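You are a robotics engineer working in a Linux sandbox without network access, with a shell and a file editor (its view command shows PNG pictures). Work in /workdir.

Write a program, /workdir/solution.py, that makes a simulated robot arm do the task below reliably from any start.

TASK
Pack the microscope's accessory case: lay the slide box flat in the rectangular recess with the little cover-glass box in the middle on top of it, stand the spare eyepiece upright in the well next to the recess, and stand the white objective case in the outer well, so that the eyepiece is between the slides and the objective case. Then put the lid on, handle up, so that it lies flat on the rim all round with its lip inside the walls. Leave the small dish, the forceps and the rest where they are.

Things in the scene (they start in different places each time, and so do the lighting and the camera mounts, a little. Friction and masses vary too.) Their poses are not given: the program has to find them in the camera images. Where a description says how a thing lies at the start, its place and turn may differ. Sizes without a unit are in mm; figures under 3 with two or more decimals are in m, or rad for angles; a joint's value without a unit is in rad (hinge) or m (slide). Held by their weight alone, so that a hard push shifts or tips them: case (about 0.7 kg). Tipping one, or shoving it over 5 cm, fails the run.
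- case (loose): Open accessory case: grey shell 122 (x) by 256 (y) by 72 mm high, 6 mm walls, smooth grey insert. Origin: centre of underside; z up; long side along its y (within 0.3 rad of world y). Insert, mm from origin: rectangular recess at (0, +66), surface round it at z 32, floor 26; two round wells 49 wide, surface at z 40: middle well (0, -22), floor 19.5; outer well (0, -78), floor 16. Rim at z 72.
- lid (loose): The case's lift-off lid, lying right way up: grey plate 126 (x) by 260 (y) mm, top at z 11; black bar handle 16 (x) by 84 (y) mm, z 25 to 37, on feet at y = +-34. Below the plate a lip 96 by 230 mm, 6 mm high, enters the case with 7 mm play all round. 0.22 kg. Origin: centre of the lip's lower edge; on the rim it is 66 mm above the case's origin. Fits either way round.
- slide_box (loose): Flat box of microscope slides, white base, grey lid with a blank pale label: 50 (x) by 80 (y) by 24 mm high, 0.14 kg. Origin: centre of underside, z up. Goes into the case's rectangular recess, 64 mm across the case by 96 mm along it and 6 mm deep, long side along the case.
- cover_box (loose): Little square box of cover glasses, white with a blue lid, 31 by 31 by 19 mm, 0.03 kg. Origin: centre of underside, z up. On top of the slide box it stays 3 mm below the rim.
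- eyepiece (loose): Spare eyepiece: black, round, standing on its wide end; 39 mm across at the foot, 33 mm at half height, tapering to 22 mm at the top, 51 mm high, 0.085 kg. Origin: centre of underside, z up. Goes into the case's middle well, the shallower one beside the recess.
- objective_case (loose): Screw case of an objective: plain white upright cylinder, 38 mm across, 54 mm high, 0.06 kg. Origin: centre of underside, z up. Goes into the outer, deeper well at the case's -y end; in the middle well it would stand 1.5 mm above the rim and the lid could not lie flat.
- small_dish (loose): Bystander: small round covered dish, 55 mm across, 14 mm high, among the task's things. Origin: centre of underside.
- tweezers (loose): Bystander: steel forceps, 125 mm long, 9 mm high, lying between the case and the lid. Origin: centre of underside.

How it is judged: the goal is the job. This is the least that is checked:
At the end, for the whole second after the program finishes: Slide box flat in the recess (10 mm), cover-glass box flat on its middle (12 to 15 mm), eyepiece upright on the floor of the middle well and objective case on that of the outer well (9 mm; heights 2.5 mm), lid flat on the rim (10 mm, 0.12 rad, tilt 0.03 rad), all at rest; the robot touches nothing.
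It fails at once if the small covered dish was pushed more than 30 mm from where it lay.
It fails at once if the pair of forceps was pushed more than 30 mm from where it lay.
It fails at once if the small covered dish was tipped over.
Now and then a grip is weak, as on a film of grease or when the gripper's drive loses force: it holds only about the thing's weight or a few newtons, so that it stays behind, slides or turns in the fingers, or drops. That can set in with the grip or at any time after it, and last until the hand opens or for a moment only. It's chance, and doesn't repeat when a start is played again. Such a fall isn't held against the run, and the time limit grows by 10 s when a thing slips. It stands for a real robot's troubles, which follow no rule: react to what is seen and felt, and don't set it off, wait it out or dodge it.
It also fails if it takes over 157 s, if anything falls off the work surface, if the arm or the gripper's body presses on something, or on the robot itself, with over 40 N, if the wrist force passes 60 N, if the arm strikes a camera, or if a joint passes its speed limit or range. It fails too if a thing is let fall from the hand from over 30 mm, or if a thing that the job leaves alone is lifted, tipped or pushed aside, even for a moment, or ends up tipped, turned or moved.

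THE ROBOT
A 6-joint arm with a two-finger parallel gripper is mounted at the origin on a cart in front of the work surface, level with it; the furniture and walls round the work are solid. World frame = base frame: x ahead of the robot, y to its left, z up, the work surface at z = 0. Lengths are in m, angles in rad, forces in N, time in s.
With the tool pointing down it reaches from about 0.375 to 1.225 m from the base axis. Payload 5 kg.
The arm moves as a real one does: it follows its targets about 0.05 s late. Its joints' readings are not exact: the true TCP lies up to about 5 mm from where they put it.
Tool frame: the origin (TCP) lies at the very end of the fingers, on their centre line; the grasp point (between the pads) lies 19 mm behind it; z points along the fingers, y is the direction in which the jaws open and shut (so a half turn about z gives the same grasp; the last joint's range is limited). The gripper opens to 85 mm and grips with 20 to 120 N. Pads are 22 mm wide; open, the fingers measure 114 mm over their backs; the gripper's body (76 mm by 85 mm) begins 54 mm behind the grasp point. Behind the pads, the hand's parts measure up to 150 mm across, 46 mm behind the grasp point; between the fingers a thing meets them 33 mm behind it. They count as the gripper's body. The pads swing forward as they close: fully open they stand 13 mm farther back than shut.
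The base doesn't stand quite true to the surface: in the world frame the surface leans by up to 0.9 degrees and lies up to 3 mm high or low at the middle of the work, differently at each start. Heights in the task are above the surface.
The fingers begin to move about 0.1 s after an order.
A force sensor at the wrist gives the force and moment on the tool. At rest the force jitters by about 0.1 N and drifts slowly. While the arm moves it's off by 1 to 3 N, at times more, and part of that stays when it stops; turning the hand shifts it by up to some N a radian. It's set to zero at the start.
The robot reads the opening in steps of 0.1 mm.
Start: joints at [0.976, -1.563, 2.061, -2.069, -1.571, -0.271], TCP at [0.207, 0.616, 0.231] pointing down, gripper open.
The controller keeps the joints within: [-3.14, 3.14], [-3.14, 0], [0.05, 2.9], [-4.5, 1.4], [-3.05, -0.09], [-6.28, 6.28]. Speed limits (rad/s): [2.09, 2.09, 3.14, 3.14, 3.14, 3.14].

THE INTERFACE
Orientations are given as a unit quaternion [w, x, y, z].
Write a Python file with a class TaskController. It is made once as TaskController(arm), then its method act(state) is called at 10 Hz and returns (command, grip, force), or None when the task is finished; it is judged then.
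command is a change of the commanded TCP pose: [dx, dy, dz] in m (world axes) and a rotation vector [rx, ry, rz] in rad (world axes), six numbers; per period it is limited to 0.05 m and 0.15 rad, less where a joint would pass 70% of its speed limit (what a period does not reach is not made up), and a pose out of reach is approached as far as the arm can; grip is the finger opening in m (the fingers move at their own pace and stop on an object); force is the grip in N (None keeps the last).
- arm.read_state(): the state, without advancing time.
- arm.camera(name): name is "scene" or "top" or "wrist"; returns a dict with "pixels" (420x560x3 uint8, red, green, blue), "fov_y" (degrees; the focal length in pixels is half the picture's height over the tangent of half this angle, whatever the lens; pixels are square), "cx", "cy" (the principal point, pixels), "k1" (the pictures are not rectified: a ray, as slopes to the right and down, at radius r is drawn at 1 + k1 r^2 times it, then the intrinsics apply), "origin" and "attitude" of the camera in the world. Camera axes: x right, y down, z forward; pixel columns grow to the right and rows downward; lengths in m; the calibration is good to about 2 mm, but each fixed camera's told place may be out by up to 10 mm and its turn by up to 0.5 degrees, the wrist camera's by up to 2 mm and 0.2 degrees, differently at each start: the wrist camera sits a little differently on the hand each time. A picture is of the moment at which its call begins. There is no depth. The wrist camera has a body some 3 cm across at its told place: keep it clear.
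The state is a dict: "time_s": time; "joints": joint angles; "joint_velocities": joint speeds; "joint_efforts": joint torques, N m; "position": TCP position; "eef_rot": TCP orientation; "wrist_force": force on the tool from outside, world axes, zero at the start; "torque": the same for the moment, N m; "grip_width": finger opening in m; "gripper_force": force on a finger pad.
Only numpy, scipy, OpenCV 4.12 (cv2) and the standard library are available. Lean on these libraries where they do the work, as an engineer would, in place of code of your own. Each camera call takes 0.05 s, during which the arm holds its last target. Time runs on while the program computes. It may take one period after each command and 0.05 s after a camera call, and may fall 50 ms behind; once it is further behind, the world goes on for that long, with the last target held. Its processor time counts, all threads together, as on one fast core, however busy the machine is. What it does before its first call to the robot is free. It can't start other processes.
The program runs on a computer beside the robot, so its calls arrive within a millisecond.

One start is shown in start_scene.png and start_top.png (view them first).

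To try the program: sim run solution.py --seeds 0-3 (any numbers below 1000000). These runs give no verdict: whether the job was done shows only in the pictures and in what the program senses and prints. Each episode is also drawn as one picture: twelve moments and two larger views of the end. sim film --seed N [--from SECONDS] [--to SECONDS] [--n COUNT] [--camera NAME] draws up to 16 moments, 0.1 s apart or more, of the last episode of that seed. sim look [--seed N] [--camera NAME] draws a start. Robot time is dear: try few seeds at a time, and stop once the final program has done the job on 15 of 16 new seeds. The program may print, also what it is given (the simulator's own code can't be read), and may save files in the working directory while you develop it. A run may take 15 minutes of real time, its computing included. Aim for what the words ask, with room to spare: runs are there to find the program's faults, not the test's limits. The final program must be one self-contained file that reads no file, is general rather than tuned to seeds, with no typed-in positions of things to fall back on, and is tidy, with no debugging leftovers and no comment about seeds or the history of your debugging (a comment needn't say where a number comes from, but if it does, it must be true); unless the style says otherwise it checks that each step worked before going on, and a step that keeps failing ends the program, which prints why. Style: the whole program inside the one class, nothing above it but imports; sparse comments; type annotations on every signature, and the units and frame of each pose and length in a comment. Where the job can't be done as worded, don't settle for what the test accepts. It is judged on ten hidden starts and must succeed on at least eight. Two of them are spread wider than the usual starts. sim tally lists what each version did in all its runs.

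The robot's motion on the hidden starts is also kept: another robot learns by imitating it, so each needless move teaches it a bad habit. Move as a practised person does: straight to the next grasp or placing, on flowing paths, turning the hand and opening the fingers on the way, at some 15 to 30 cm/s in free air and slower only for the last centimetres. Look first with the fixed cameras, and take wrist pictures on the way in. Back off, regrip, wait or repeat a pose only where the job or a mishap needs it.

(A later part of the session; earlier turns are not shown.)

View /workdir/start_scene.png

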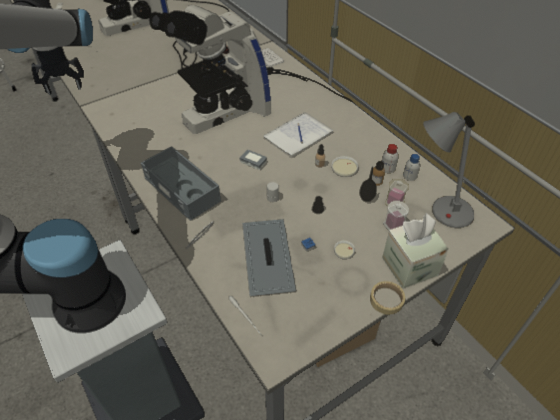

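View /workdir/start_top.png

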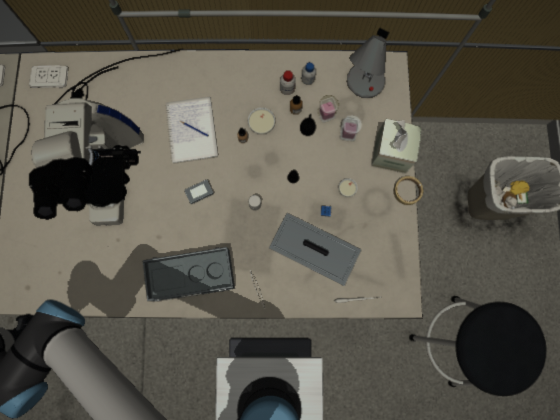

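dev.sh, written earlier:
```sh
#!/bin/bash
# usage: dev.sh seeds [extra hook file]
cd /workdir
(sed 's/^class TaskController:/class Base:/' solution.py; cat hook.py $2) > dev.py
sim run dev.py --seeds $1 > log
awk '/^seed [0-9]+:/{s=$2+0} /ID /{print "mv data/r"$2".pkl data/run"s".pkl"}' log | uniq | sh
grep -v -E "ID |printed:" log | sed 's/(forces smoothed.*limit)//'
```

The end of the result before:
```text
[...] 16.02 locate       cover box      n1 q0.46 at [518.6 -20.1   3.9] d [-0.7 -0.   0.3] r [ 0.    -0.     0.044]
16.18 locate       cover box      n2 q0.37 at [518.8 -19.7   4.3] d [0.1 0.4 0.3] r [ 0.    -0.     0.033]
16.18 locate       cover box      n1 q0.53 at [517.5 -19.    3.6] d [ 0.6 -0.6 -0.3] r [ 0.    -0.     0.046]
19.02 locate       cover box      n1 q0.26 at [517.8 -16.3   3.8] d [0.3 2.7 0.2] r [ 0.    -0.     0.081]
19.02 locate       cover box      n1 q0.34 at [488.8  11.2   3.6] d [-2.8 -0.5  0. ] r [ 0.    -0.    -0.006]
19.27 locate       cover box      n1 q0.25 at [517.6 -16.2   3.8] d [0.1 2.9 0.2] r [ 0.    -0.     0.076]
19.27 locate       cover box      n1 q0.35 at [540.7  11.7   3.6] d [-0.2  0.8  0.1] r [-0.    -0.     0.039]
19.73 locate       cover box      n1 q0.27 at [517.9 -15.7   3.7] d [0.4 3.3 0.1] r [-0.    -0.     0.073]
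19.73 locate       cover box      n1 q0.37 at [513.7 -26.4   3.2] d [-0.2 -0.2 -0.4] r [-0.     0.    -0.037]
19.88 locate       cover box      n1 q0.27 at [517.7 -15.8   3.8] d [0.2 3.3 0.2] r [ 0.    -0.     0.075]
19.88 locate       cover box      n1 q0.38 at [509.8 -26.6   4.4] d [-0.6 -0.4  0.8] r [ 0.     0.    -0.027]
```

```bash
cd /workdir; python3 rep.py 0 2.5 13 v
```

View /workdir/o.png

```text
3.27 locate       slide box      n1 q0.93 at [558.  128.1   0.6] d [-0.1  0.9  0.6] r [ 0.     0.    -0.011]
3.62 locate       slide box      n2 q0.98 at [556.6 128.2   2.7] d [-1.3  0.1  2.1] r [-0.     0.     0.001]
6.47 inspect_hold slide box      n1 q0.59 at [480.3 262.2 106.7] d [1.5 0.1 5.1] r [-0.     0.006 -0.   ]
6.47 locate       case           n1 q0.44 at [414.4 279.1   3.8] d [-0.3 -0.4  1.2] r [ 0.    -0.     0.012]
6.83 inspect_hold slide box      n1 q0.14 at [443.  326.6  95.1] d [-0.   0.2  3.2] r [-0.     0.001 -0.   ]
6.83 locate       case           n2 q0.33 at [414.2 279.    3.4] d [-0.2 -0.2 -0.4] r [ 0.    -0.    -0.001]
7.62 touch slide box early 7.7 width 49.3
8.57 locate       slide box      n1 q0.83 at [433.4 341.4  32.8] d [ 0.4 -0.9 -4.3] r [-0.    0.    0.01]
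8.82 locate       slide box      n2 q0.86 at [433.7 341.9  31. ] d [ 0.4  0.5 -1.8] r [-0.     0.     0.001]
10.38 inspect_hold slide box      n1 q0.78 at [433.9 342.   30.8] d [ 0.  -0.   0.4] r [-0.     0.004  0.   ]
10.38 locate       case           n1 q0.41 at [414.8 278.8   3.6] d [ 0.5 -0.2  0.2] r [ 0.     0.    -0.007]
11.03 inspect_hold slide box      n1 q0.88 at [434.7 341.6 105.4] d [ 0.2 -0.1  0.7] r [-0.     0.014  0.   ]
11.03 locate       case           n2 q0.37 at [414.9 279.    3.7] d [0.1 0.2 0.1] r [ 0.  0. -0.]
12.32 touch slide box early 1.1 width 49.3
12.82 confirm      slide box      n1 q0.84 at [ 1.1 66.6 26.9] d [ 1.2  0.3 -0.2] r [-0.     0.     0.004]
2.52 [405.9 302.1 178. ] cmd z 173.3 yaw -1.49 p 0.00 F [-1.2 -5.9 -0.1] w 61.0/61 gf 0.0 cpu 0.000
2.62 [416.5 288.3 174.8] cmd z 169.8 yaw -1.64 p 0.00 F [ 0.5 -6.1 -0.2] w 61.0/61 gf 0.0 cpu 0.000
2.73 [427.8 274.  171.4] cmd z 165.9 yaw -1.80 p 0.00 F [ 0.9 -4.5 -2. ] w 61.0/61 gf 0.0 cpu 0.000
2.83 [440.  259.2 167.7] cmd z 161.5 yaw -1.95 p 0.00 F [-1.1 -4.6  0.2] w 61.0/61 gf 0.0 cpu 0.000
2.92 [453.3 243.6 163.5] cmd z 156.4 yaw -2.10 p 0.00 F [ 0.8 -6.  -0.3] w 61.0/61 gf 0.0 cpu 0.000
3.02 [468.4 226.5 158.8] cmd z 150.1 yaw -2.24 p 0.00 F [-1.9 -7.5  2.8] w 61.0/61 gf 0.0 cpu 0.000
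3.12 [485.8 207.6 153.1] cmd z 142.4 yaw -2.35 p 0.00 F [-1.9 -4.9 -0.5] w 61.0/61 gf 0.0 cpu 0.025
3.27 [504.  187.8 146. ] cmd z 132.7 yaw -2.43 p -0.00 F [-2.2 -4.7  1.4] w 61.0/61 gf 0.0 cpu 0.007
3.38 [522.2 168.  137.4] cmd z 120.5 yaw -2.46 p -0.00 F [-3.2 -6.  -0.7] w 61.0/61 gf 0.0 cpu 0.000
3.48 [538.6 149.7 126.3] cmd z 107.7 yaw -2.47 p -0.00 F [-2.4 -4.7 -0.8] w 61.0/61 gf 0.0 cpu 0.012
3.62 [550.3 136.8 113.7] cmd z 95.8 yaw -2.47 p -0.00 F [-3.6 -5.  -0.9] w 61.0/61 gf 0.0 cpu 0.008
3.73 [556.  130.1 101.3] cmd z 79.2 yaw -2.47 p -0.00 F [-3.4 -5.3  0.1] w 61.0/61 gf 0.0 cpu 0.000
3.83 [557.4 128.1  87. ] cmd z 58.1 yaw -2.47 p -0.00 F [-1.  -5.3  0.6] w 61.0/61 gf 0.0 cpu 0.000
3.92 [557.2 128.1  67.9] cmd z 42.3 yaw -2.47 p -0.00 F [-3.1 -4.5 -0.4] w 61.0/61 gf 0.0 cpu 0.000
4.03 [556.6 128.1  49.2] cmd z 31.1 yaw -2.47 p -0.00 F [-3.2 -3.9 -0.1] w 61.0/61 gf 0.0 cpu 0.000
4.12 [556.5 128.1  35.9] cmd z 23.3 yaw -2.47 p -0.00 F [-2.6 -6.4 -0.6] w 61.0/61 gf 0.0 cpu 0.000
4.22 [556.5 128.2  26.5] cmd z 17.7 yaw -2.47 p -0.00 F [-2.3 -5.9  0.3] w 61.0/61 gf 0.0 cpu 0.000
4.33 [556.5 128.2  20.1] cmd z 13.8 yaw -2.47 p -0.00 F [-3.3 -4.9 -0.1] w 61.0/61 gf 0.0 cpu 0.000
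4.42 [556.5 128.2  15.4] cmd z 11.6 yaw -2.47 p -0.00 F [-3.1 -4.9 -0.2] w 61.0/61 gf 0.0 cpu 0.000
4.53 [556.5 128.2  12.4] cmd z 10.2 yaw -2.47 p -0.00 F [-2.5 -4.7 -0. ] w 61.0/61 gf 0.0 cpu 0.000
4.62 [556.6 128.2  10.7] cmd z 10.2 yaw -2.47 p -0.00 F [-2.6 -5.2 -0. ] w 61.0/61 gf 0.0 cpu 0.000
4.72 [556.6 128.2  10.1] cmd z 10.2 yaw -2.47 p -0.00 F [-2.7 -4.9 -0.1] w 61.0/0 gf 0.0 cpu 0.000
4.83 [556.6 128.2  10.2] cmd z 10.2 yaw -2.47 p -0.00 F [-2.9 -4.9 -0.1] w 61.0/0 gf 0.0 cpu 0.000
4.92 [556.7 128.1  10.3] cmd z 10.2 yaw -2.47 p -0.00 F [-1.6 -6.   5.7] w 49.3/0 gf 25.9 cpu 0.000
5.03 [556.9 128.1  10.4] cmd z 13.6 yaw -2.47 p -0.00 F [-2.6 -4.7  2.4] w 49.3/0 gf 27.3 cpu 0.002
5.12 [556.4 128.2  11.9] cmd z 23.7 yaw -2.47 p -0.00 F [-3.7 -5.1 -2.7] w 49.3/0 gf 26.8 cpu 0.000
5.22 [556.2 128.2  18.6] cmd z 40.6 yaw -2.47 p -0.00 F [-1.7 -6.  -2.3] w 49.3/0 gf 26.8 cpu 0.000
5.33 [556.2 128.2  32.3] cmd z 62.7 yaw -2.47 p -0.00 F [-3.2 -4.9 -3.7] w 49.3/0 gf 26.8 cpu 0.000
5.42 [556.3 128.2  52.1] cmd z 79.9 yaw -2.47 p -0.00 F [-3.1 -4.6 -3. ] w 49.3/0 gf 26.8 cpu 0.000
5.53 [556.7 128.2  72.2] cmd z 92.0 yaw -2.47 p -0.00 F [-2.8 -5.4 -0.4] w 49.3/0 gf 26.8 cpu 0.000
5.62 [556.  129.6  86.8] cmd z 102.2 yaw -2.46 p -0.00 F [-3.  -4.9 -1.8] w 49.3/0 gf 26.8 cpu 0.000
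5.72 [552.6 135.5  97.7] cmd z 110.7 yaw -2.44 p -0.00 F [-1.4 -6.3 -0.8] w 49.3/0 gf 26.8 cpu 0.000
5.83 [545.5 148.3 107. ] cmd z 116.4 yaw -2.38 p -0.00 F [-1.7 -6.6 -1.3] w 49.3/0 gf 26.8 cpu 0.000
5.92 [534.6 168.1 113.9] cmd z 119.1 yaw -2.29 p -0.00 F [-1.  -5.3  0.7] w 49.3/0 gf 26.7 cpu 0.000
6.03 [521.4 191.5 118. ] cmd z 120.1 yaw -2.19 p -0.00 F [-2.1 -4.5  0.5] w 49.7/0 gf 12.6 cpu 0.000
6.12 [507.9 215.5 119.7] cmd z 120.0 yaw -2.09 p -0.00 F [-2.4 -4.6 -1.5] w 49.0/0 gf 32.6 cpu 0.000
6.22 [494.5 239.5 120.1] cmd z 118.8 yaw -1.99 p -0.00 F [-3.2 -7.5 -1. ] w 49.0/0 gf 32.6 cpu 0.000
6.33 [481.  263.5 119.3] cmd z 115.6 yaw -1.92 p -0.00 F [-3.1 -6.7  0.4] w 49.0/0 gf 32.6 cpu 0.010
6.47 [467.9 287.3 117.1] cmd z 110.2 yaw -1.87 p -0.00 F [-1.4 -6.8 -1.3] w 49.0/0 gf 32.6 cpu 0.020
6.58 [454.4 309.3 112.7] cmd z 102.0 yaw -1.86 p 0.00 F [-2.4 -6.3 -1.7] w 49.0/0 gf 32.6 cpu 0.000
6.67 [443.1 326.5 105.8] cmd z 92.0 yaw -1.86 p 0.00 F [-0.8 -5.9 -1.2] w 49.0/0 gf 32.6 cpu 0.010
6.83 [436.8 337.1  96.7] cmd z 78.9 yaw -1.86 p 0.00 F [ 0.5 -6.4 -1. ] w 49.0/0 gf 32.6 cpu 0.017
6.92 [433.8 341.7  85. ] cmd z 66.2 yaw -1.86 p 0.00 F [-2.2 -5.2 -0.6] w 49.0/0 gf 32.6 cpu 0.000
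7.03 [432.9 342.5  71.8] cmd z 57.2 yaw -1.86 p 0.00 F [-1.  -6.3 -1.7] w 49.0/0 gf 32.6 cpu 0.000
7.12 [432.8 342.3  60.9] cmd z 50.8 yaw -1.86 p 0.00 F [-1.6 -5.2 -0.9] w 49.0/0 gf 32.6 cpu 0.000
7.22 [432.7 342.2  53.3] cmd z 46.3 yaw -1.86 p 0.00 F [-0.9 -5.5 -2. ] w 49.0/0 gf 32.6 cpu 0.000
7.33 [432.8 342.2  48.1] cmd z 43.0 yaw -1.86 p 0.00 F [-0.6 -5.6 -2. ] w 49.0/0 gf 32.6 cpu 0.000
7.42 [432.9 342.3  44.4] cmd z 44.4 yaw -1.86 p 0.00 F [-18.4 -13.   42.8] w 49.0/0 gf 37.3 cpu 0.000
7.53 [434.  342.6  44.6] cmd z 44.6 yaw -1.86 p 0.00 F [ 1.9 -3.9  4.7] w 49.0/60 gf 33.3 cpu 0.000
7.62 [433.4 342.4  44.8] cmd z 44.6 yaw -1.86 p 0.00 F [ 0.2 -5.   0.8] w 49.0/60 gf 32.9 cpu 0.000
7.72 [433.  342.3  44.7] cmd z 47.8 yaw -1.86 p 0.00 F [-0.9 -5.5 -0.3] w 60.0/60 gf 0.0 cpu 0.000
7.83 [432.9 342.2  46.2] cmd z 57.0 yaw -1.86 p 0.00 F [-0.9 -5.4 -0.5] w 60.4/60 gf 0.0 cpu 0.000
7.92 [432.7 342.2  52.4] cmd z 72.3 yaw -1.86 p 0.00 F [-1.4 -4.6  0.3] w 60.4/60 gf 0.0 cpu 0.000
8.03 [432.8 342.2  64.9] cmd z 92.3 yaw -1.86 p 0.00 F [-1.2 -5.4 -1.7] w 60.4/60 gf 0.0 cpu 0.000
8.12 [432.9 342.2  82.9] cmd z 107.7 yaw -1.86 p 0.00 F [-2.1 -5.5  0.2] w 60.4/60 gf 0.0 cpu 0.000
8.22 [433.2 342.4 100.9] cmd z 116.8 yaw -1.86 p 0.00 F [-1.6 -5.1  1. ] w 60.4/60 gf 0.0 cpu 0.000
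8.32 [433.3 342.4 113.1] cmd z 120.0 yaw -1.86 p 0.00 F [-0.9 -7.3  0.9] w 60.4/60 gf 0.0 cpu 0.000
8.43 [433.3 342.4 119.1] cmd z 123.4 yaw -1.86 p 0.00 F [-1.2 -6.   0.4] w 60.4/61 gf 0.0 cpu 0.013
8.57 [432.9 342.3 121.8] cmd z 128.1 yaw -1.85 p -0.00 F [-1. -6. -1.] w 60.4/61 gf 0.0 cpu 0.004
8.68 [433.  342.  125.9] cmd z 128.6 yaw -1.85 p -0.00 F [-0.8 -6.2 -0.8] w 61.0/61 gf 0.0 cpu 0.007
8.82 [433.3 341.7 128.5] cmd z 118.7 yaw -1.85 p -0.00 F [-1.  -5.5 -0.7] w 61.0/61 gf 0.0 cpu 0.005
8.93 [433.8 341.9 123.8] cmd z 102.8 yaw -1.85 p -0.00 F [-1.6 -5.9  1.2] w 61.0/61 gf 0.0 cpu 0.000
9.03 [433.9 342.  110.4] cmd z 83.2 yaw -1.85 p -0.00 F [-1.  -6.1  1.4] w 61.0/61 gf 0.0 cpu 0.000
9.12 [434.  342.   92.4] cmd z 68.6 yaw -1.85 p -0.00 F [-0.5 -6.   1.1] w 61.0/61 gf 0.0 cpu 0.000
9.22 [433.6 341.9  75. ] cmd z 58.3 yaw -1.85 p -0.00 F [-1.7 -5.9 -1.3] w 61.0/61 gf 0.0 cpu 0.000
9.32 [433.6 341.8  62.7] cmd z 50.9 yaw -1.85 p -0.00 F [-0.4 -5.6 -0.2] w 61.0/61 gf 0.0 cpu 0.000
9.43 [433.6 341.9  54. ] cmd z 45.7 yaw -1.85 p -0.00 F [-1.1 -5.5  0.9] w 61.0/61 gf 0.0 cpu 0.000
9.53 [433.6 341.9  47.9] cmd z 42.0 yaw -1.85 p -0.00 F [-1.  -5.6 -0.3] w 61.0/61 gf 0.0 cpu 0.001
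9.62 [433.7 341.9  43.5] cmd z 39.8 yaw -1.85 p -0.00 F [-0.1 -5.8  0.3] w 61.0/61 gf 0.0 cpu 0.000
9.72 [433.7 341.9  40.7] cmd z 38.5 yaw -1.85 p -0.00 F [-1.1 -6.  -0.5] w 61.0/61 gf 0.0 cpu 0.000
9.82 [433.7 341.9  39. ] cmd z 38.5 yaw -1.85 p -0.00 F [-0.7 -5.8  0.1] w 61.0/61 gf 0.0 cpu 0.000
9.93 [433.7 341.9  38.4] cmd z 38.5 yaw -1.85 p -0.00 F [-1.  -5.9  0.2] w 61.0/0 gf 0.0 cpu 0.000
10.03 [433.7 341.9  38.5] cmd z 38.5 yaw -1.85 p -0.00 F [-1.2 -5.9  0.1] w 61.0/0 gf 0.0 cpu 0.000
10.12 [433.8 341.9  38.6] cmd z 38.5 yaw -1.85 p -0.00 F [-1.2 -6.6  4.7] w 49.3/0 gf 25.6 cpu 0.000
10.22 [433.9 342.   38.7] cmd z 42.1 yaw -1.85 p -0.00 F [-1.  -5.8  2.9] w 49.3/0 gf 27.1 cpu 0.011
10.38 [433.5 341.8  40.2] cmd z 52.5 yaw -1.85 p -0.00 F [-1.2 -6.  -2.4] w 49.3/0 gf 26.6 cpu 0.008
10.47 [433.6 341.6  47.2] cmd z 69.9 yaw -1.85 p -0.00 F [-0.5 -5.5 -2. ] w 49.3/0 gf 26.6 cpu 0.000
10.57 [434.  341.5  61.4] cmd z 91.9 yaw -1.85 p -0.00 F [-1.2 -6.3 -1.6] w 49.3/0 gf 26.6 cpu 0.000
10.68 [434.3 341.5  81.4] cmd z 108.2 yaw -1.86 p -0.00 F [-0.5 -6.6 -0.5] w 49.3/0 gf 26.6 cpu 0.000
10.78 [434.7 341.7 101. ] cmd z 117.4 yaw -1.86 p -0.00 F [-2.2 -7.  -0.8] w 49.3/0 gf 26.7 cpu 0.000
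10.88 [434.7 341.8 113.6] cmd z 120.4 yaw -1.86 p -0.00 F [-1.5 -6.4 -1.8] w 49.3/0 gf 26.7 cpu 0.010
11.03 [434.3 341.7 119.1] cmd z 112.9 yaw -1.86 p -0.00 F [-1.  -6.3 -2.2] w 49.3/0 gf 26.7 cpu 0.018
11.12 [434.5 342.  116.8] cmd z 98.4 yaw -1.87 p -0.00 F [-1.5 -6.1 -1.1] w 49.3/0 gf 26.7 cpu 0.000
11.22 [434.3 342.2 105.4] cmd z 80.4 yaw -1.87 p -0.00 F [-0.9 -5.1 -1.3] w 49.3/0 gf 26.7 cpu 0.000
11.32 [434.2 342.2  88.7] cmd z 67.2 yaw -1.87 p -0.00 F [-2.6 -6.5 -1.6] w 49.3/0 gf 26.7 cpu 0.000
11.43 [433.7 342.   72.8] cmd z 57.9 yaw -1.87 p -0.00 F [-1.  -7.3 -4.2] w 49.3/0 gf 26.6 cpu 0.000
11.53 [433.7 342.   61.7] cmd z 51.3 yaw -1.87 p -0.00 F [-1.4 -5.9 -2.9] w 49.3/0 gf 26.6 cpu 0.000
11.62 [433.8 342.   53.9] cmd z 46.6 yaw -1.87 p -0.00 F [-1.5 -6.2 -1.4] w 49.3/0 gf 26.6 cpu 0.000
11.72 [433.8 342.   48.5] cmd z 43.4 yaw -1.87 p -0.00 F [-0.7 -6.3 -1.2] w 49.3/0 gf 26.6 cpu 0.000
11.82 [433.8 342.   44.6] cmd z 41.2 yaw -1.87 p -0.00 F [-1.7 -6.  -1.7] w 49.3/0 gf 26.6 cpu 0.000
11.93 [433.8 342.   42. ] cmd z 39.7 yaw -1.87 p -0.00 F [-0.5 -6.1 -1.6] w 49.3/0 gf 26.6 cpu 0.000
12.03 [433.9 342.   40.2] cmd z 38.2 yaw -1.87 p -0.00 F [-1.1 -6.2 -2.2] w 49.3/0 gf 26.6 cpu 0.000
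12.12 [433.9 342.1  38.8] cmd z 36.7 yaw -1.87 p -0.00 F [-0.7 -5.9 -1.8] w 49.3/0 gf 26.6 cpu 0.000
12.22 [435.  342.4  38.3] cmd z 38.3 yaw -1.87 p -0.00 F [-12.9 -12.   45.9] w 49.4/60 gf 32.0 cpu 0.000
12.32 [435.2 342.6  38.7] cmd z 38.3 yaw -1.87 p -0.00 F [ 0.6 -4.5  2.7] w 49.3/60 gf 27.1 cpu 0.000
12.43 [434.2 342.2  38.5] cmd z 42.5 yaw -1.87 p -0.00 F [-1.4 -5.5 -0.1] w 60.0/60 gf 0.0 cpu 0.000
12.53 [433.9 342.   40.4] cmd z 54.9 yaw -1.87 p -0.00 F [-1.3 -4.9 -0.4] w 60.4/60 gf 0.0 cpu 0.000
12.62 [433.7 342.   48.8] cmd z 75.4 yaw -1.87 p -0.00 F [-1.5 -5.5 -0.6] w 60.4/60 gf 0.0 cpu 0.000
12.72 [433.8 342.   65.5] cmd z 93.7 yaw -1.87 p -0.00 F [-1.2 -6.3  0. ] w 60.4/60 gf 0.0 cpu 0.000
12.82 [434.1 342.2  85.4] cmd z 106.0 yaw -1.87 p -0.00 F [-1.2 -5.9 -0.2] w 60.4/45 gf 0.0 cpu 0.016
12.97 [434.  341.7 100.4] cmd z 115.7 yaw -1.87 p -0.00 F [-0.4 -6.5 -0.3] w 60.4/45 gf 0.0 cpu 0.000
```

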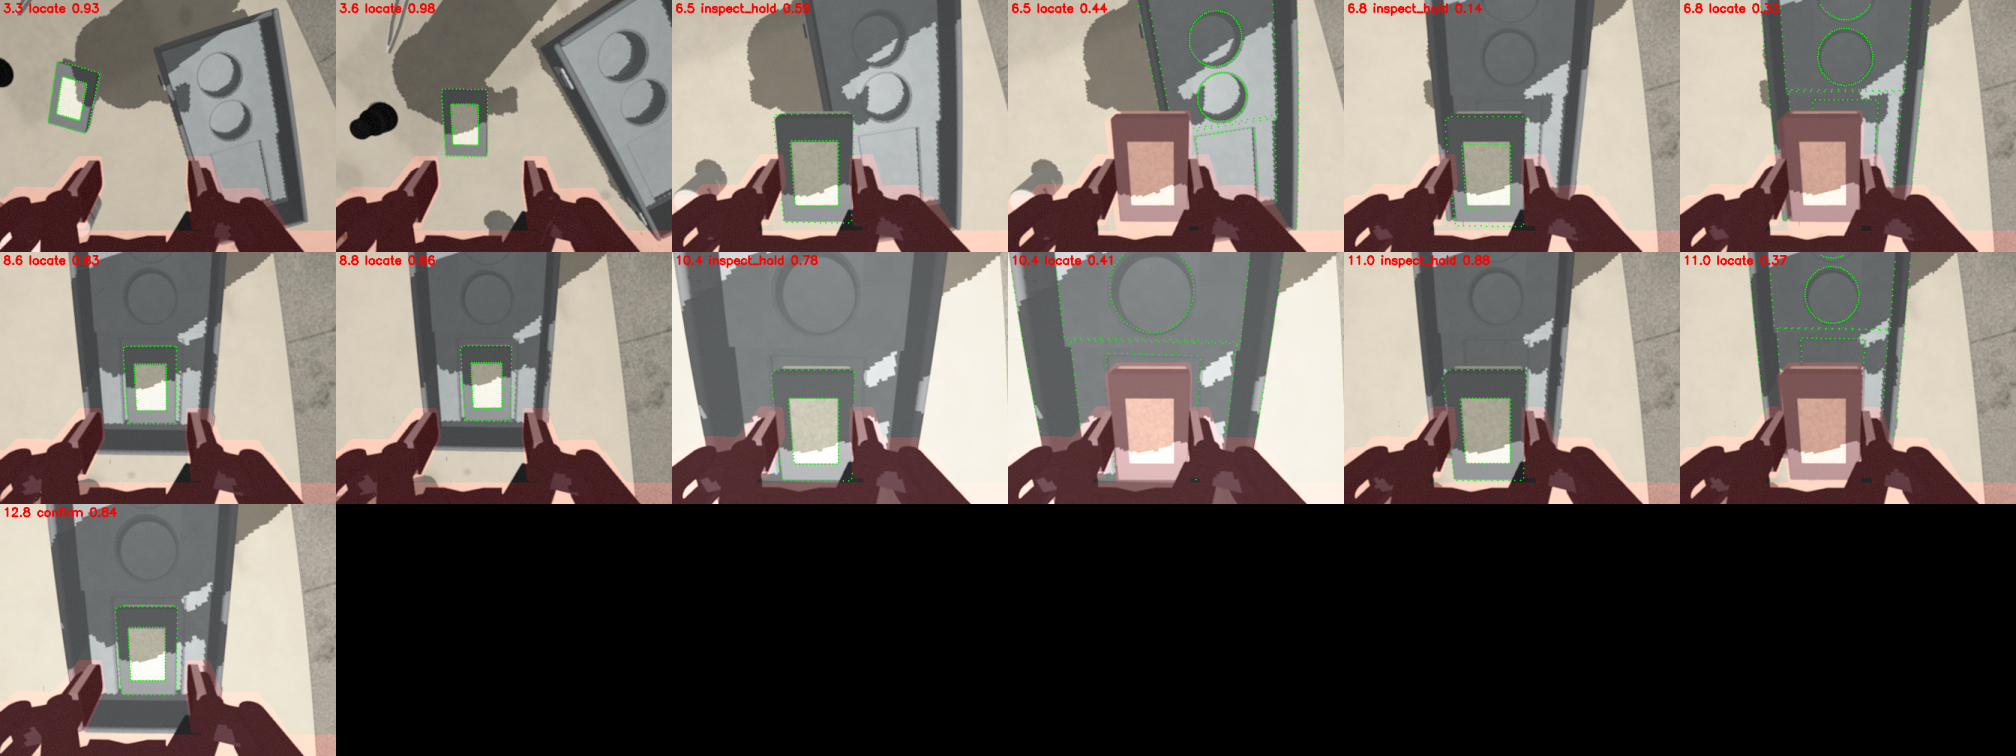

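```bash
cd /workdir; python3 - <<'E'
import re
s=open('solution.py').read()
def rep(a,b,n=1):
    global s
    assert s.count(a)>=1,a
    s=s.replace(a,b)
def fn(name,new):
    global s
    m=re.search(r'    def %s\(.*?(?=\n    (def |@|# ----))'%name,s,re.S);assert m,name
    s=s[:m.start()]+new.strip('\n')+'\n'+s[m.end():]
rep("CREEP = 0.015","CREEP = 0.006");rep("GRIP_FORCE = 25.0","GRIP_FORCE = 20.0")
rep("above = np.array([0, 0, 0.004, 0, 0])","above = np.array([0, 0, 0.002, 0, 0])")
rep("0.02 + 3.5 * left","(exit_speed or 0.03) + 4 * left")
rep("0.5 * abs(stance[3] - self.stance[3])","0.9 * abs(stance[3] - self.stance[3])")
rep("""        self.clutter = np""","""        self.moved: set[str] = set()
        self.clutter = np""")
rep("""                self.poses[name], self.fixes[name] = pose, pose[:3, 3].copy()
""","""                self.poses[name] = pose
                if name not in self.moved:
                    self.fixes[name] = pose[:3, 3].copy()
""")
rep("""        yield from self.grip(name)
""","""        self.moved.add(name)
        yield from self.grip(name)
""")
fn('search','''
    def search(self, name: str, pose: np.ndarray, view: SimpleNamespace, reach: Sequence[float],
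               turns: Sequence[float] = (0,), axes: np.ndarray = np.eye(3)) -> np.ndarray:
        """The shift along the first two axes and turn about the third that put most of the outline on edges."""
        spacing = 2.2 * np.linalg.norm(pose[:3, 3] - view.origin) / view.focal
        lines = [np.arange(-steps, steps + 1) * spacing for steps in np.ceil(np.divide(reach, spacing))]
        shifts = np.stack(np.meshgrid(*lines, [0]), -1).reshape(-1, 3) @ axes.T
        best, most = pose, 0.0
        for turn in turns:
            trial = pose.copy()
            trial[:3, :3] = Rotation.from_rotvec(axes[:, 2] * turn).as_matrix() @ pose[:3, :3]
            points, normals = self.outline(name, trial, view)
            if len(points) < 12:
                continue
            skip = len(points) // 70 + 1
            score = self.strength(view, self.project(view, points[::skip, None] + shifts), normals[::skip]).mean(0)
            trial[:3, 3] += shifts[score.argmax()]
            if score.max() > most:
                best, most = trial, score.max()
        return best
''')
rep("top, 0.007, np","top, (0.007, 0.007), np");rep("view, reach, turns)","view, (reach, reach), turns)")
fn('inspect_hold','''
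    def inspect_hold(self, name: str, view: SimpleNamespace) -> None:
        """Measures how the thing sits in the fingers, in case it has slid or turned."""
        axes, slack = view.hand[:3, :3], (0.001, 0.001, 0.002, 0, 0.01, 0.01)
        pose, quality = self.fit(name, view.hand @ self.held, [view], slack, axes, (4, 2.5, 2))
        if quality < 0.6:
            guess = view.hand @ self.frame((0, 0, 0.008)) @ self.held
            guess = self.search(name, guess, view, (0.012, 0.008), np.arange(-0.4, 0.41, 0.08), axes[:, [2, 0, 1]])
            other, better = self.fit(name, guess, [view], (0.002, 0.001, 0.003, 0, 0.05, 0.01), axes)
            if better > quality + 0.15:
                pose, quality = other, better
        if quality > 0.45:
            self.held = np.linalg.inv(view.hand) @ pose
''')
rep("""        if early > 0.005:
            raise self.Mishap("it stands too high")
""","")
open('solution.py','w').write(s)
E
./dev.sh 1,2,3; for i in 1 2 3; do python3 rep.py $i; done
```

View /workdir/o.png

```text
seed 1: ran (41.38 s, 0.33 s of it while the program computed)
  peaks : {'wrist_N': 24.33, 'joint_speed': 0.49}
    5.3 s, slide box: it slipped out of the fingers
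    The case is packed and closed.
seed 2: ran (36.98 s, 0.33 s of it while the program computed)
  peaks : {'wrist_N': 18.41, 'joint_speed': 0.52}
    The case is packed and closed.
seed 3: ran (41.11 s, 0.36 s of it while the program computed)
  peaks : {'wrist_N': 9.04, 'joint_speed': 0.6}
    The case is packed and closed.
seed 1 drawn, picture: /workdir/pics/film_49_1.png
seed 2 drawn, picture: /workdir/pics/film_49_2.png
seed 3 drawn, picture: /workdir/pics/film_49_3.png
3 run
3.48 locate       slide box      n1 q0.96 at [662.1 -90.7  -1.1] d [ 0.5  0.3 -1.1] r [ 0.     0.    -0.004]
3.83 locate       slide box      n2 q0.85 at [661.8 -90.7  -1.4] d [-0.2 -0.1 -0.3] r [0.    0.    0.001]
6.58 locate       slide box      n1 q0.91 at [664.8 -88.3  -3.3] d [ 3.   2.4 -1.9] r [0.    0.    0.001]
6.83 locate       slide box      n2 q0.96 at [665.  -88.5  -4. ] d [ 0.2 -0.2 -0.8] r [0. 0. 0.]
9.57 inspect_hold slide box      n1 q0.79 at [ 515.8 -124.5  107.1] d [-0.2 -0.2  0.8] r [0.    0.006 0.001]
9.57 locate       case           n1 q0.48 at [ 449.2 -209.8   -2.2] d [-1.  -0.4 -1.1] r [-0.     0.    -0.012]
9.93 inspect_hold slide box      n1 q0.78 at [ 446.4 -142.    90.3] d [-0.  -0.1  0.3] r [-0.     0.004  0.006]
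9.93 locate       case           n2 q0.52 at [ 449.4 -210.1   -1.7] d [ 0.1 -0.3  0.5] r [0.    0.    0.002]
11.22 touch slide box early 0.7 width 49.6
11.72 confirm      slide box      n1 q0.71 at [ 0.5 66.4 27.4] d [0.4 0.6 0.6] r [0.    0.    0.009]
12.43 locate       cover box      n1 q1.00 at [ 585.  -190.5   -1.6] d [ 0.6 -0.6 -0.1] r [-0.     0.     0.044]
12.78 locate       cover box      n2 q0.96 at [ 585.1 -190.3   -1.6] d [ 0.1  0.2 -0. ] r [0.    0.    0.008]
15.12 inspect_hold cover box      n1 q1.00 at [ 535.4 -175.9  105.7] d [0.5 0.  1. ] r [-0.    -0.001 -0.001]
15.12 locate       case           n1 q0.39 at [ 449.2 -209.5   -1.9] d [-0.2  0.6 -0.2] r [-0.     0.    -0.003]
15.47 inspect_hold cover box      n1 q1.00 at [ 458.5 -153.6  100.7] d [ 0.  0. -0.] r [ 0.    -0.    -0.001]
15.47 locate       case           n2 q0.53 at [ 449.6 -209.8   -0.6] d [ 0.4 -0.3  1.3] r [ 0.     0.    -0.001]
16.57 touch cover box early 1.1 width 30.5
16.98 confirm      cover box      n1 q1.00 at [ 0.1 65.6 51.2] d [ 0.2 -0.3  0.1] r [0.    0.    0.001]
18.48 locate       eyepiece       n1 q0.99 at [568.  230.6  -2.3] d [ 0.6  0.2 -1.4] r [ 0. -0.  0.]
18.82 locate       eyepiece       n2 q1.00 at [568.5 230.8  -3.8] d [ 0.5  0.2 -1.6] r [0. 0. 0.]
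22.18 inspect_hold eyepiece       n1 q0.86 at [ 482.2 -121.   109.1] d [-0.1 -0.4  0.1] r [ 0.    -0.002  0.   ]
22.18 locate       case           n1 q0.55 at [ 449.6 -210.5   -0.7] d [-0.  -0.7 -0.1] r [-0.  0. -0.]
22.52 inspect_hold eyepiece       n1 q0.94 at [ 463.3 -200.6   99.3] d [0.2 0.2 0.1] r [0. 0. 0.]
22.52 locate       case           n2 q0.52 at [ 450.  -210.3   -0.4] d [0.4 0.2 0.3] r [-0.     0.     0.001]
24.23 touch eyepiece early -1.2 width 27.6
24.73 confirm      eyepiece       n1 q0.87 at [ -0.1 -22.4  17.8] d [-0.  -0.4 -0.5] r [-0. -0.  0.]
25.93 locate       objective case n1 q0.79 at [648.9   4.7  -3.8] d [ 0.   0.1 -1.6] r [ 0.  0. -0.]
26.27 locate       objective case n2 q0.77 at [649.7   5.   -6.5] d [ 0.8  0.2 -2.6] r [-0.  0. -0.]
29.23 inspect_hold objective case n1 q0.78 at [ 524.2 -198.   108.7] d [ 0.1 -0.7  0.5] r [-0. -0.  0.]
29.23 locate       case           n1 q0.50 at [ 449.8 -210.3    0.3] d [-0.2  0.   0.7] r [-0.  0. -0.]
29.57 inspect_hold objective case n1 q0.77 at [ 483.7 -264.6   97. ] d [-0.1  0.2  0.4] r [0.    0.001 0.   ]
29.57 locate       case           n2 q0.54 at [ 449.7 -209.7    0.5] d [-0.1  0.6  0.2] r [0.    0.    0.001]
31.68 touch objective case early -3.6 width 37.2
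32.17 confirm      objective case n1 q0.74 at [ -0.1 -78.7  12.2] d [ 0.1 -0.7 -0.2] r [-0.  0. -0.]
33.88 locate       lid            n1 q0.82 at [390.1 165.5   0.8] d [1.8 0.2 3.1] r [-0.     0.    -0.005]
34.23 locate       lid            n2 q0.81 at [390.2 165.7   1.2] d [0.1 0.1 0.4] r [-0.     0.     0.003]
37.38 inspect_hold lid            n1 q0.80 at [ 433.5 -107.6  107.8] d [ 0.1 -0.2  2.4] r [ 0.    -0.002 -0.004]
37.73 inspect_hold lid            n1 q0.83 at [ 445.7 -183.8   99.9] d [-0.1  0.   0.1] r [ 0.    -0.005 -0.   ]
39.23 touch lid early -1.9 width 15.5
40.02 confirm      lid            n1 q0.82 at [-0.3  0.7 65.2] d [-0.5  0.6  1.1] r [-0.  0.  0.]
2.77 locate       slide box      n1 q0.99 at [641.7 166.7  -2.3] d [ 0.7 -1.2 -2.3] r [-0.    -0.    -0.003]
3.12 locate       slide box      n2 q0.96 at [641.6 167.2  -0.1] d [-0.2  0.5  2.2] r [-0. -0.  0.]
5.88 inspect_hold slide box      n1 q0.70 at [577.  202.5 109.3] d [-0.6  0.1  0.5] r [ 0.     0.004 -0.003]
5.88 locate       case           n1 q0.46 at [495.8 176.8  -0.2] d [-0.2 -0.5 -0.1] r [ 0.     0.    -0.004]
6.53 inspect_hold slide box      n1 q0.68 at [528.  232.3  98.1] d [-0.  -0.2  0.5] r [ 0.     0.002 -0.001]
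6.53 locate       case           n2 q0.48 at [495.1 176.4  -1.2] d [-0.7 -0.3 -1. ] r [0.    0.    0.003]
7.72 touch slide box early 1.2 width 49.4
8.22 confirm      slide box      n1 q0.80 at [ 0.  66.2 28.2] d [0.1 0.2 1. ] r [ 0.    -0.     0.018]
9.22 locate       cover box      n1 q0.96 at [675.6  58.9  -0.7] d [-0.5 -0.6 -0.4] r [ 0.     0.    -0.007]
9.57 locate       cover box      n2 q0.89 at [676.5  58.8  -2.3] d [ 0.9 -0.2 -1.6] r [ 0.    -0.     0.004]
12.22 inspect_hold cover box      n1 q1.00 at [587.1 157.8 109. ] d [-0.3 -0.  -0.3] r [0.    0.001 0.001]
12.22 locate       case           n1 q0.53 at [495.  176.8  -1.4] d [-0.1  0.4 -0.1] r [0.   0.   0.01]
12.57 inspect_hold cover box      n1 q1.00 at [532.2 217.7  99.1] d [ 0.1 -0.  -0.4] r [-0.    -0.001  0.001]
12.57 locate       case           n2 q0.49 at [495.2 176.9  -1.3] d [0.1 0.  0.1] r [0. 0. 0.]
13.57 touch cover box early 1.9 width 30.5
13.97 confirm      cover box      n1 q1.00 at [ 0.2 66.4 51.9] d [0.3 0.3 0. ] r [-0.    -0.     0.026]
15.57 locate       eyepiece       n1 q0.84 at [ 668.1 -153.8   -5.7] d [ 0.8  0.7 -3.8] r [-0. -0. -0.]
15.93 locate       eyepiece       n2 q0.69 at [ 667.5 -153.6   -4.5] d [-0.6  0.2  1.2] r [ 0. -0. -0.]
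18.88 inspect_hold eyepiece       n1 q0.77 at [545.3  60.2 108.6] d [-0.7  0.1 -0.1] r [-0.    -0.001 -0.   ]
18.88 locate       case           n1 q0.57 at [495.2 176.   -1.3] d [ 0.  -0.8 -0. ] r [-0.     0.    -0.003]
19.23 inspect_hold eyepiece       n1 q0.85 at [505.1 129.7  98. ] d [-0.6 -0.   0.2] r [-0.    -0.003 -0.   ]
19.23 locate       case           n2 q0.62 at [495.6 175.   -0.8] d [ 0.4 -1.1  0.5] r [ 0.     0.    -0.005]
20.73 touch eyepiece early -0.2 width 27.8
21.23 confirm      eyepiece       n1 q0.91 at [  0.2 -21.6  19.2] d [ 0.3  0.3 -0.2] r [ 0. -0.  0.]
22.93 locate       objective case n1 q0.84 at [ 581.4 -269.4   -6.7] d [ 0.8  0.1 -2.1] r [0. 0. 0.]
23.27 locate       objective case n2 q0.91 at [ 581.3 -269.3   -6.1] d [-0.1  0.1  0.6] r [0. 0. 0.]
26.32 inspect_hold objective case n1 q0.70 at [506.3  -4.3 108.8] d [-1.1  0.2  0.2] r [ 0.    -0.003  0.   ]
26.32 locate       case           n1 q0.73 at [495.7 174.8  -0.9] d [ 0.2 -0.1 -0.1] r [-0.    -0.    -0.001]
26.68 inspect_hold objective case n1 q0.83 at [484.6  73.1  97.6] d [-0.7 -0.1  0.4] r [0.    0.001 0.   ]
26.68 locate       case           n2 q0.65 at [495.9 175.   -1. ] d [ 0.2  0.1 -0.1] r [ 0. -0. -0.]
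28.38 touch objective case early -1.3 width 37.0
28.88 confirm      objective case n1 q0.83 at [  0.  -77.1  14.5] d [ 0.2  0.9 -0.2] r [-0.  0. -0.]
29.77 locate       lid            n1 q0.71 at [ 471.8 -118.5   -3.5] d [0.7 0.9 0.5] r [ 0.    -0.    -0.004]
30.12 locate       lid            n2 q0.67 at [ 472.3 -118.5   -3.8] d [ 0.5 -0.  -0.3] r [ 0.    -0.     0.001]
32.98 inspect_hold lid            n1 q0.78 at [487.2  70.2 107.5] d [0.4 0.2 1.1] r [-0.    -0.003  0.008]
33.33 inspect_hold lid            n1 q0.91 at [493.7 147.5  97.9] d [ 0.2 -0.1  1.1] r [-0.    -0.001  0.005]
34.83 touch lid early -1.6 width 15.6
35.62 confirm      lid            n1 q0.91 at [ 0.5  1.  65.8] d [0.7 0.9 1.4] r [ 0.    -0.     0.029]
3.11 locate       slide box      n1 q0.98 at [632.7  52.3  -1.3] d [ 0.9  0.2 -1.3] r [ 0.     0.    -0.028]
3.46 locate       slide box      n2 q0.89 at [632.7  52.1  -1.6] d [ 0.  -0.1 -0.3] r [ 0.     0.    -0.002]
6.41 inspect_hold slide box      n1 q0.70 at [ 522.6 -159.5  106.6] d [ 0.3 -0.1  1.2] r [0.    0.003 0.002]
6.41 locate       case           n1 q0.59 at [ 488.3 -301.7   -4.5] d [ 2.3  0.8 -3.4] r [ 0.    -0.     0.037]
6.76 inspect_hold slide box      n1 q0.60 at [ 489.7 -222.7   88.6] d [-0.2 -0.1  0.4] r [-0.     0.002  0.001]
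6.76 locate       case           n2 q0.63 at [ 486.1 -302.8   -5. ] d [-2.2 -1.1 -0.5] r [-0.   -0.   -0.01]
8.26 touch slide box early -0.7 width 49.4
8.76 confirm      slide box      n1 q0.63 at [-0.1 65.9 25.2] d [-0.1 -0.1 -0.1] r [ 0.    -0.     0.001]
10.76 locate       cover box      n1 q0.96 at [612.8 258.7  -0.1] d [-0.5 -1.   0.2] r [ 0.   -0.    0.05]
11.11 locate       cover box      n2 q1.00 at [615.  259.8  -4.8] d [ 2.2  1.1 -4.7] r [-0.    -0.     0.006]
14.76 inspect_hold cover box      n1 q1.00 at [ 508.9 -133.4  104.9] d [ 0.5 -0.  -0.2] r [ 0.    -0.002  0.   ]
14.76 locate       case           n1 q0.63 at [ 486.7 -303.1   -5.1] d [ 0.7 -0.4 -0.1] r [ 0.    -0.    -0.002]
15.11 inspect_hold cover box      n1 q1.00 at [ 489.1 -209.7   94.5] d [ 0.3 -0.  -0.5] r [-0.    -0.002  0.   ]
15.11 locate       case           n2 q0.42 at [ 485.3 -303.3   -5.4] d [-1.4 -0.2 -0.3] r [ 0.    -0.    -0.007]
16.71 touch cover box early -1.8 width 30.5
17.11 confirm      cover box      n1 q1.00 at [-0.  65.8 48.7] d [ 0.  -0.2  0.5] r [ 0.    -0.    -0.008]
18.21 locate       eyepiece       n1 q1.00 at [687.9 -49.1  -5.4] d [-0.1  0.3 -2.2] r [-0. -0.  0.]
18.56 locate       eyepiece       n2 q0.98 at [687.4 -49.   -3.9] d [-0.5  0.1  1.4] r [-0. -0. -0.]
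21.51 inspect_hold eyepiece       n1 q0.99 at [ 546.1 -242.9  103.7] d [ 0.3 -0.5  0.4] r [-0.    -0.002 -0.   ]
21.51 locate       case           n1 q0.52 at [ 484.  -303.9   -5. ] d [-1.3 -0.6  0.4] r [ 0.    -0.    -0.014]
21.86 inspect_hold eyepiece       n1 q0.96 at [ 500.3 -305.7   92.2] d [0.1 0.1 0.1] r [-0. -0. -0.]
21.86 locate       case           n2 q0.49 at [ 483.1 -304.    -5.6] d [-0.9 -0.  -0.6] r [-0.    -0.    -0.003]
23.76 touch eyepiece early -2.5 width 27.8
24.26 confirm      eyepiece       n1 q0.95 at [ -0.2 -22.9  16.9] d [-0.2 -1.  -0.2] r [-0. -0.  0.]
24.96 locate       objective case n1 q0.98 at [ 600.5 -251.3   -9.5] d [ 2.1 -0.5 -5.3] r [0. 0. 0.]
25.41 locate       objective case n2 q0.80 at [ 599.5 -250.6   -7.6] d [-1.   0.7  1.9] r [-0. -0.  0.]
27.76 inspect_hold objective case n1 q0.70 at [ 551.4 -306.5  104.6] d [ 0.4 -0.3 -0.4] r [0.    0.001 0.   ]
27.76 locate       case           n1 q0.44 at [ 482.8 -304.    -5.5] d [-0.2 -0.   0.1] r [ 0.    -0.    -0.003]
28.11 inspect_hold objective case n1 q0.70 at [ 504.5 -361.2   96.6] d [ 0.2  0.1 -0.3] r [-0.    -0.001  0.   ]
28.11 locate       case           n2 q0.36 at [ 482.6 -303.9   -5.8] d [-0.3  0.1 -0.3] r [ 0.    -0.    -0.001]
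30.11 touch objective case early -3.0 width 37.2
30.61 confirm      objective case n1 q0.74 at [ -0.1 -77.7  13.5] d [-0.1  0.3  0.5] r [-0. -0.  0.]
33.01 locate       lid            n1 q0.83 at [456.6 254.8  -5.2] d [ 0.2 -1.  -1.8] r [-0.    -0.     0.002]
33.36 locate       lid            n2 q0.86 at [456.5 254.8  -5.6] d [-0.1  0.  -0.4] r [-0.    -0.    -0.001]
37.11 inspect_hold lid            n1 q0.83 at [ 477.8 -197.7  103.6] d [-0.4  0.2  0.3] r [0.    0.001 0.001]
37.46 inspect_hold lid            n1 q0.80 at [ 481.4 -276.2   94.7] d [-0.1 -0.   0.1] r [-0.     0.003  0.   ]
38.96 touch lid early -2.0 width 15.6
39.76 confirm      lid            n1 q0.90 at [-0.2  0.7 64.3] d [-0.2  0.7  0.3] r [ 0.    -0.    -0.005]
```

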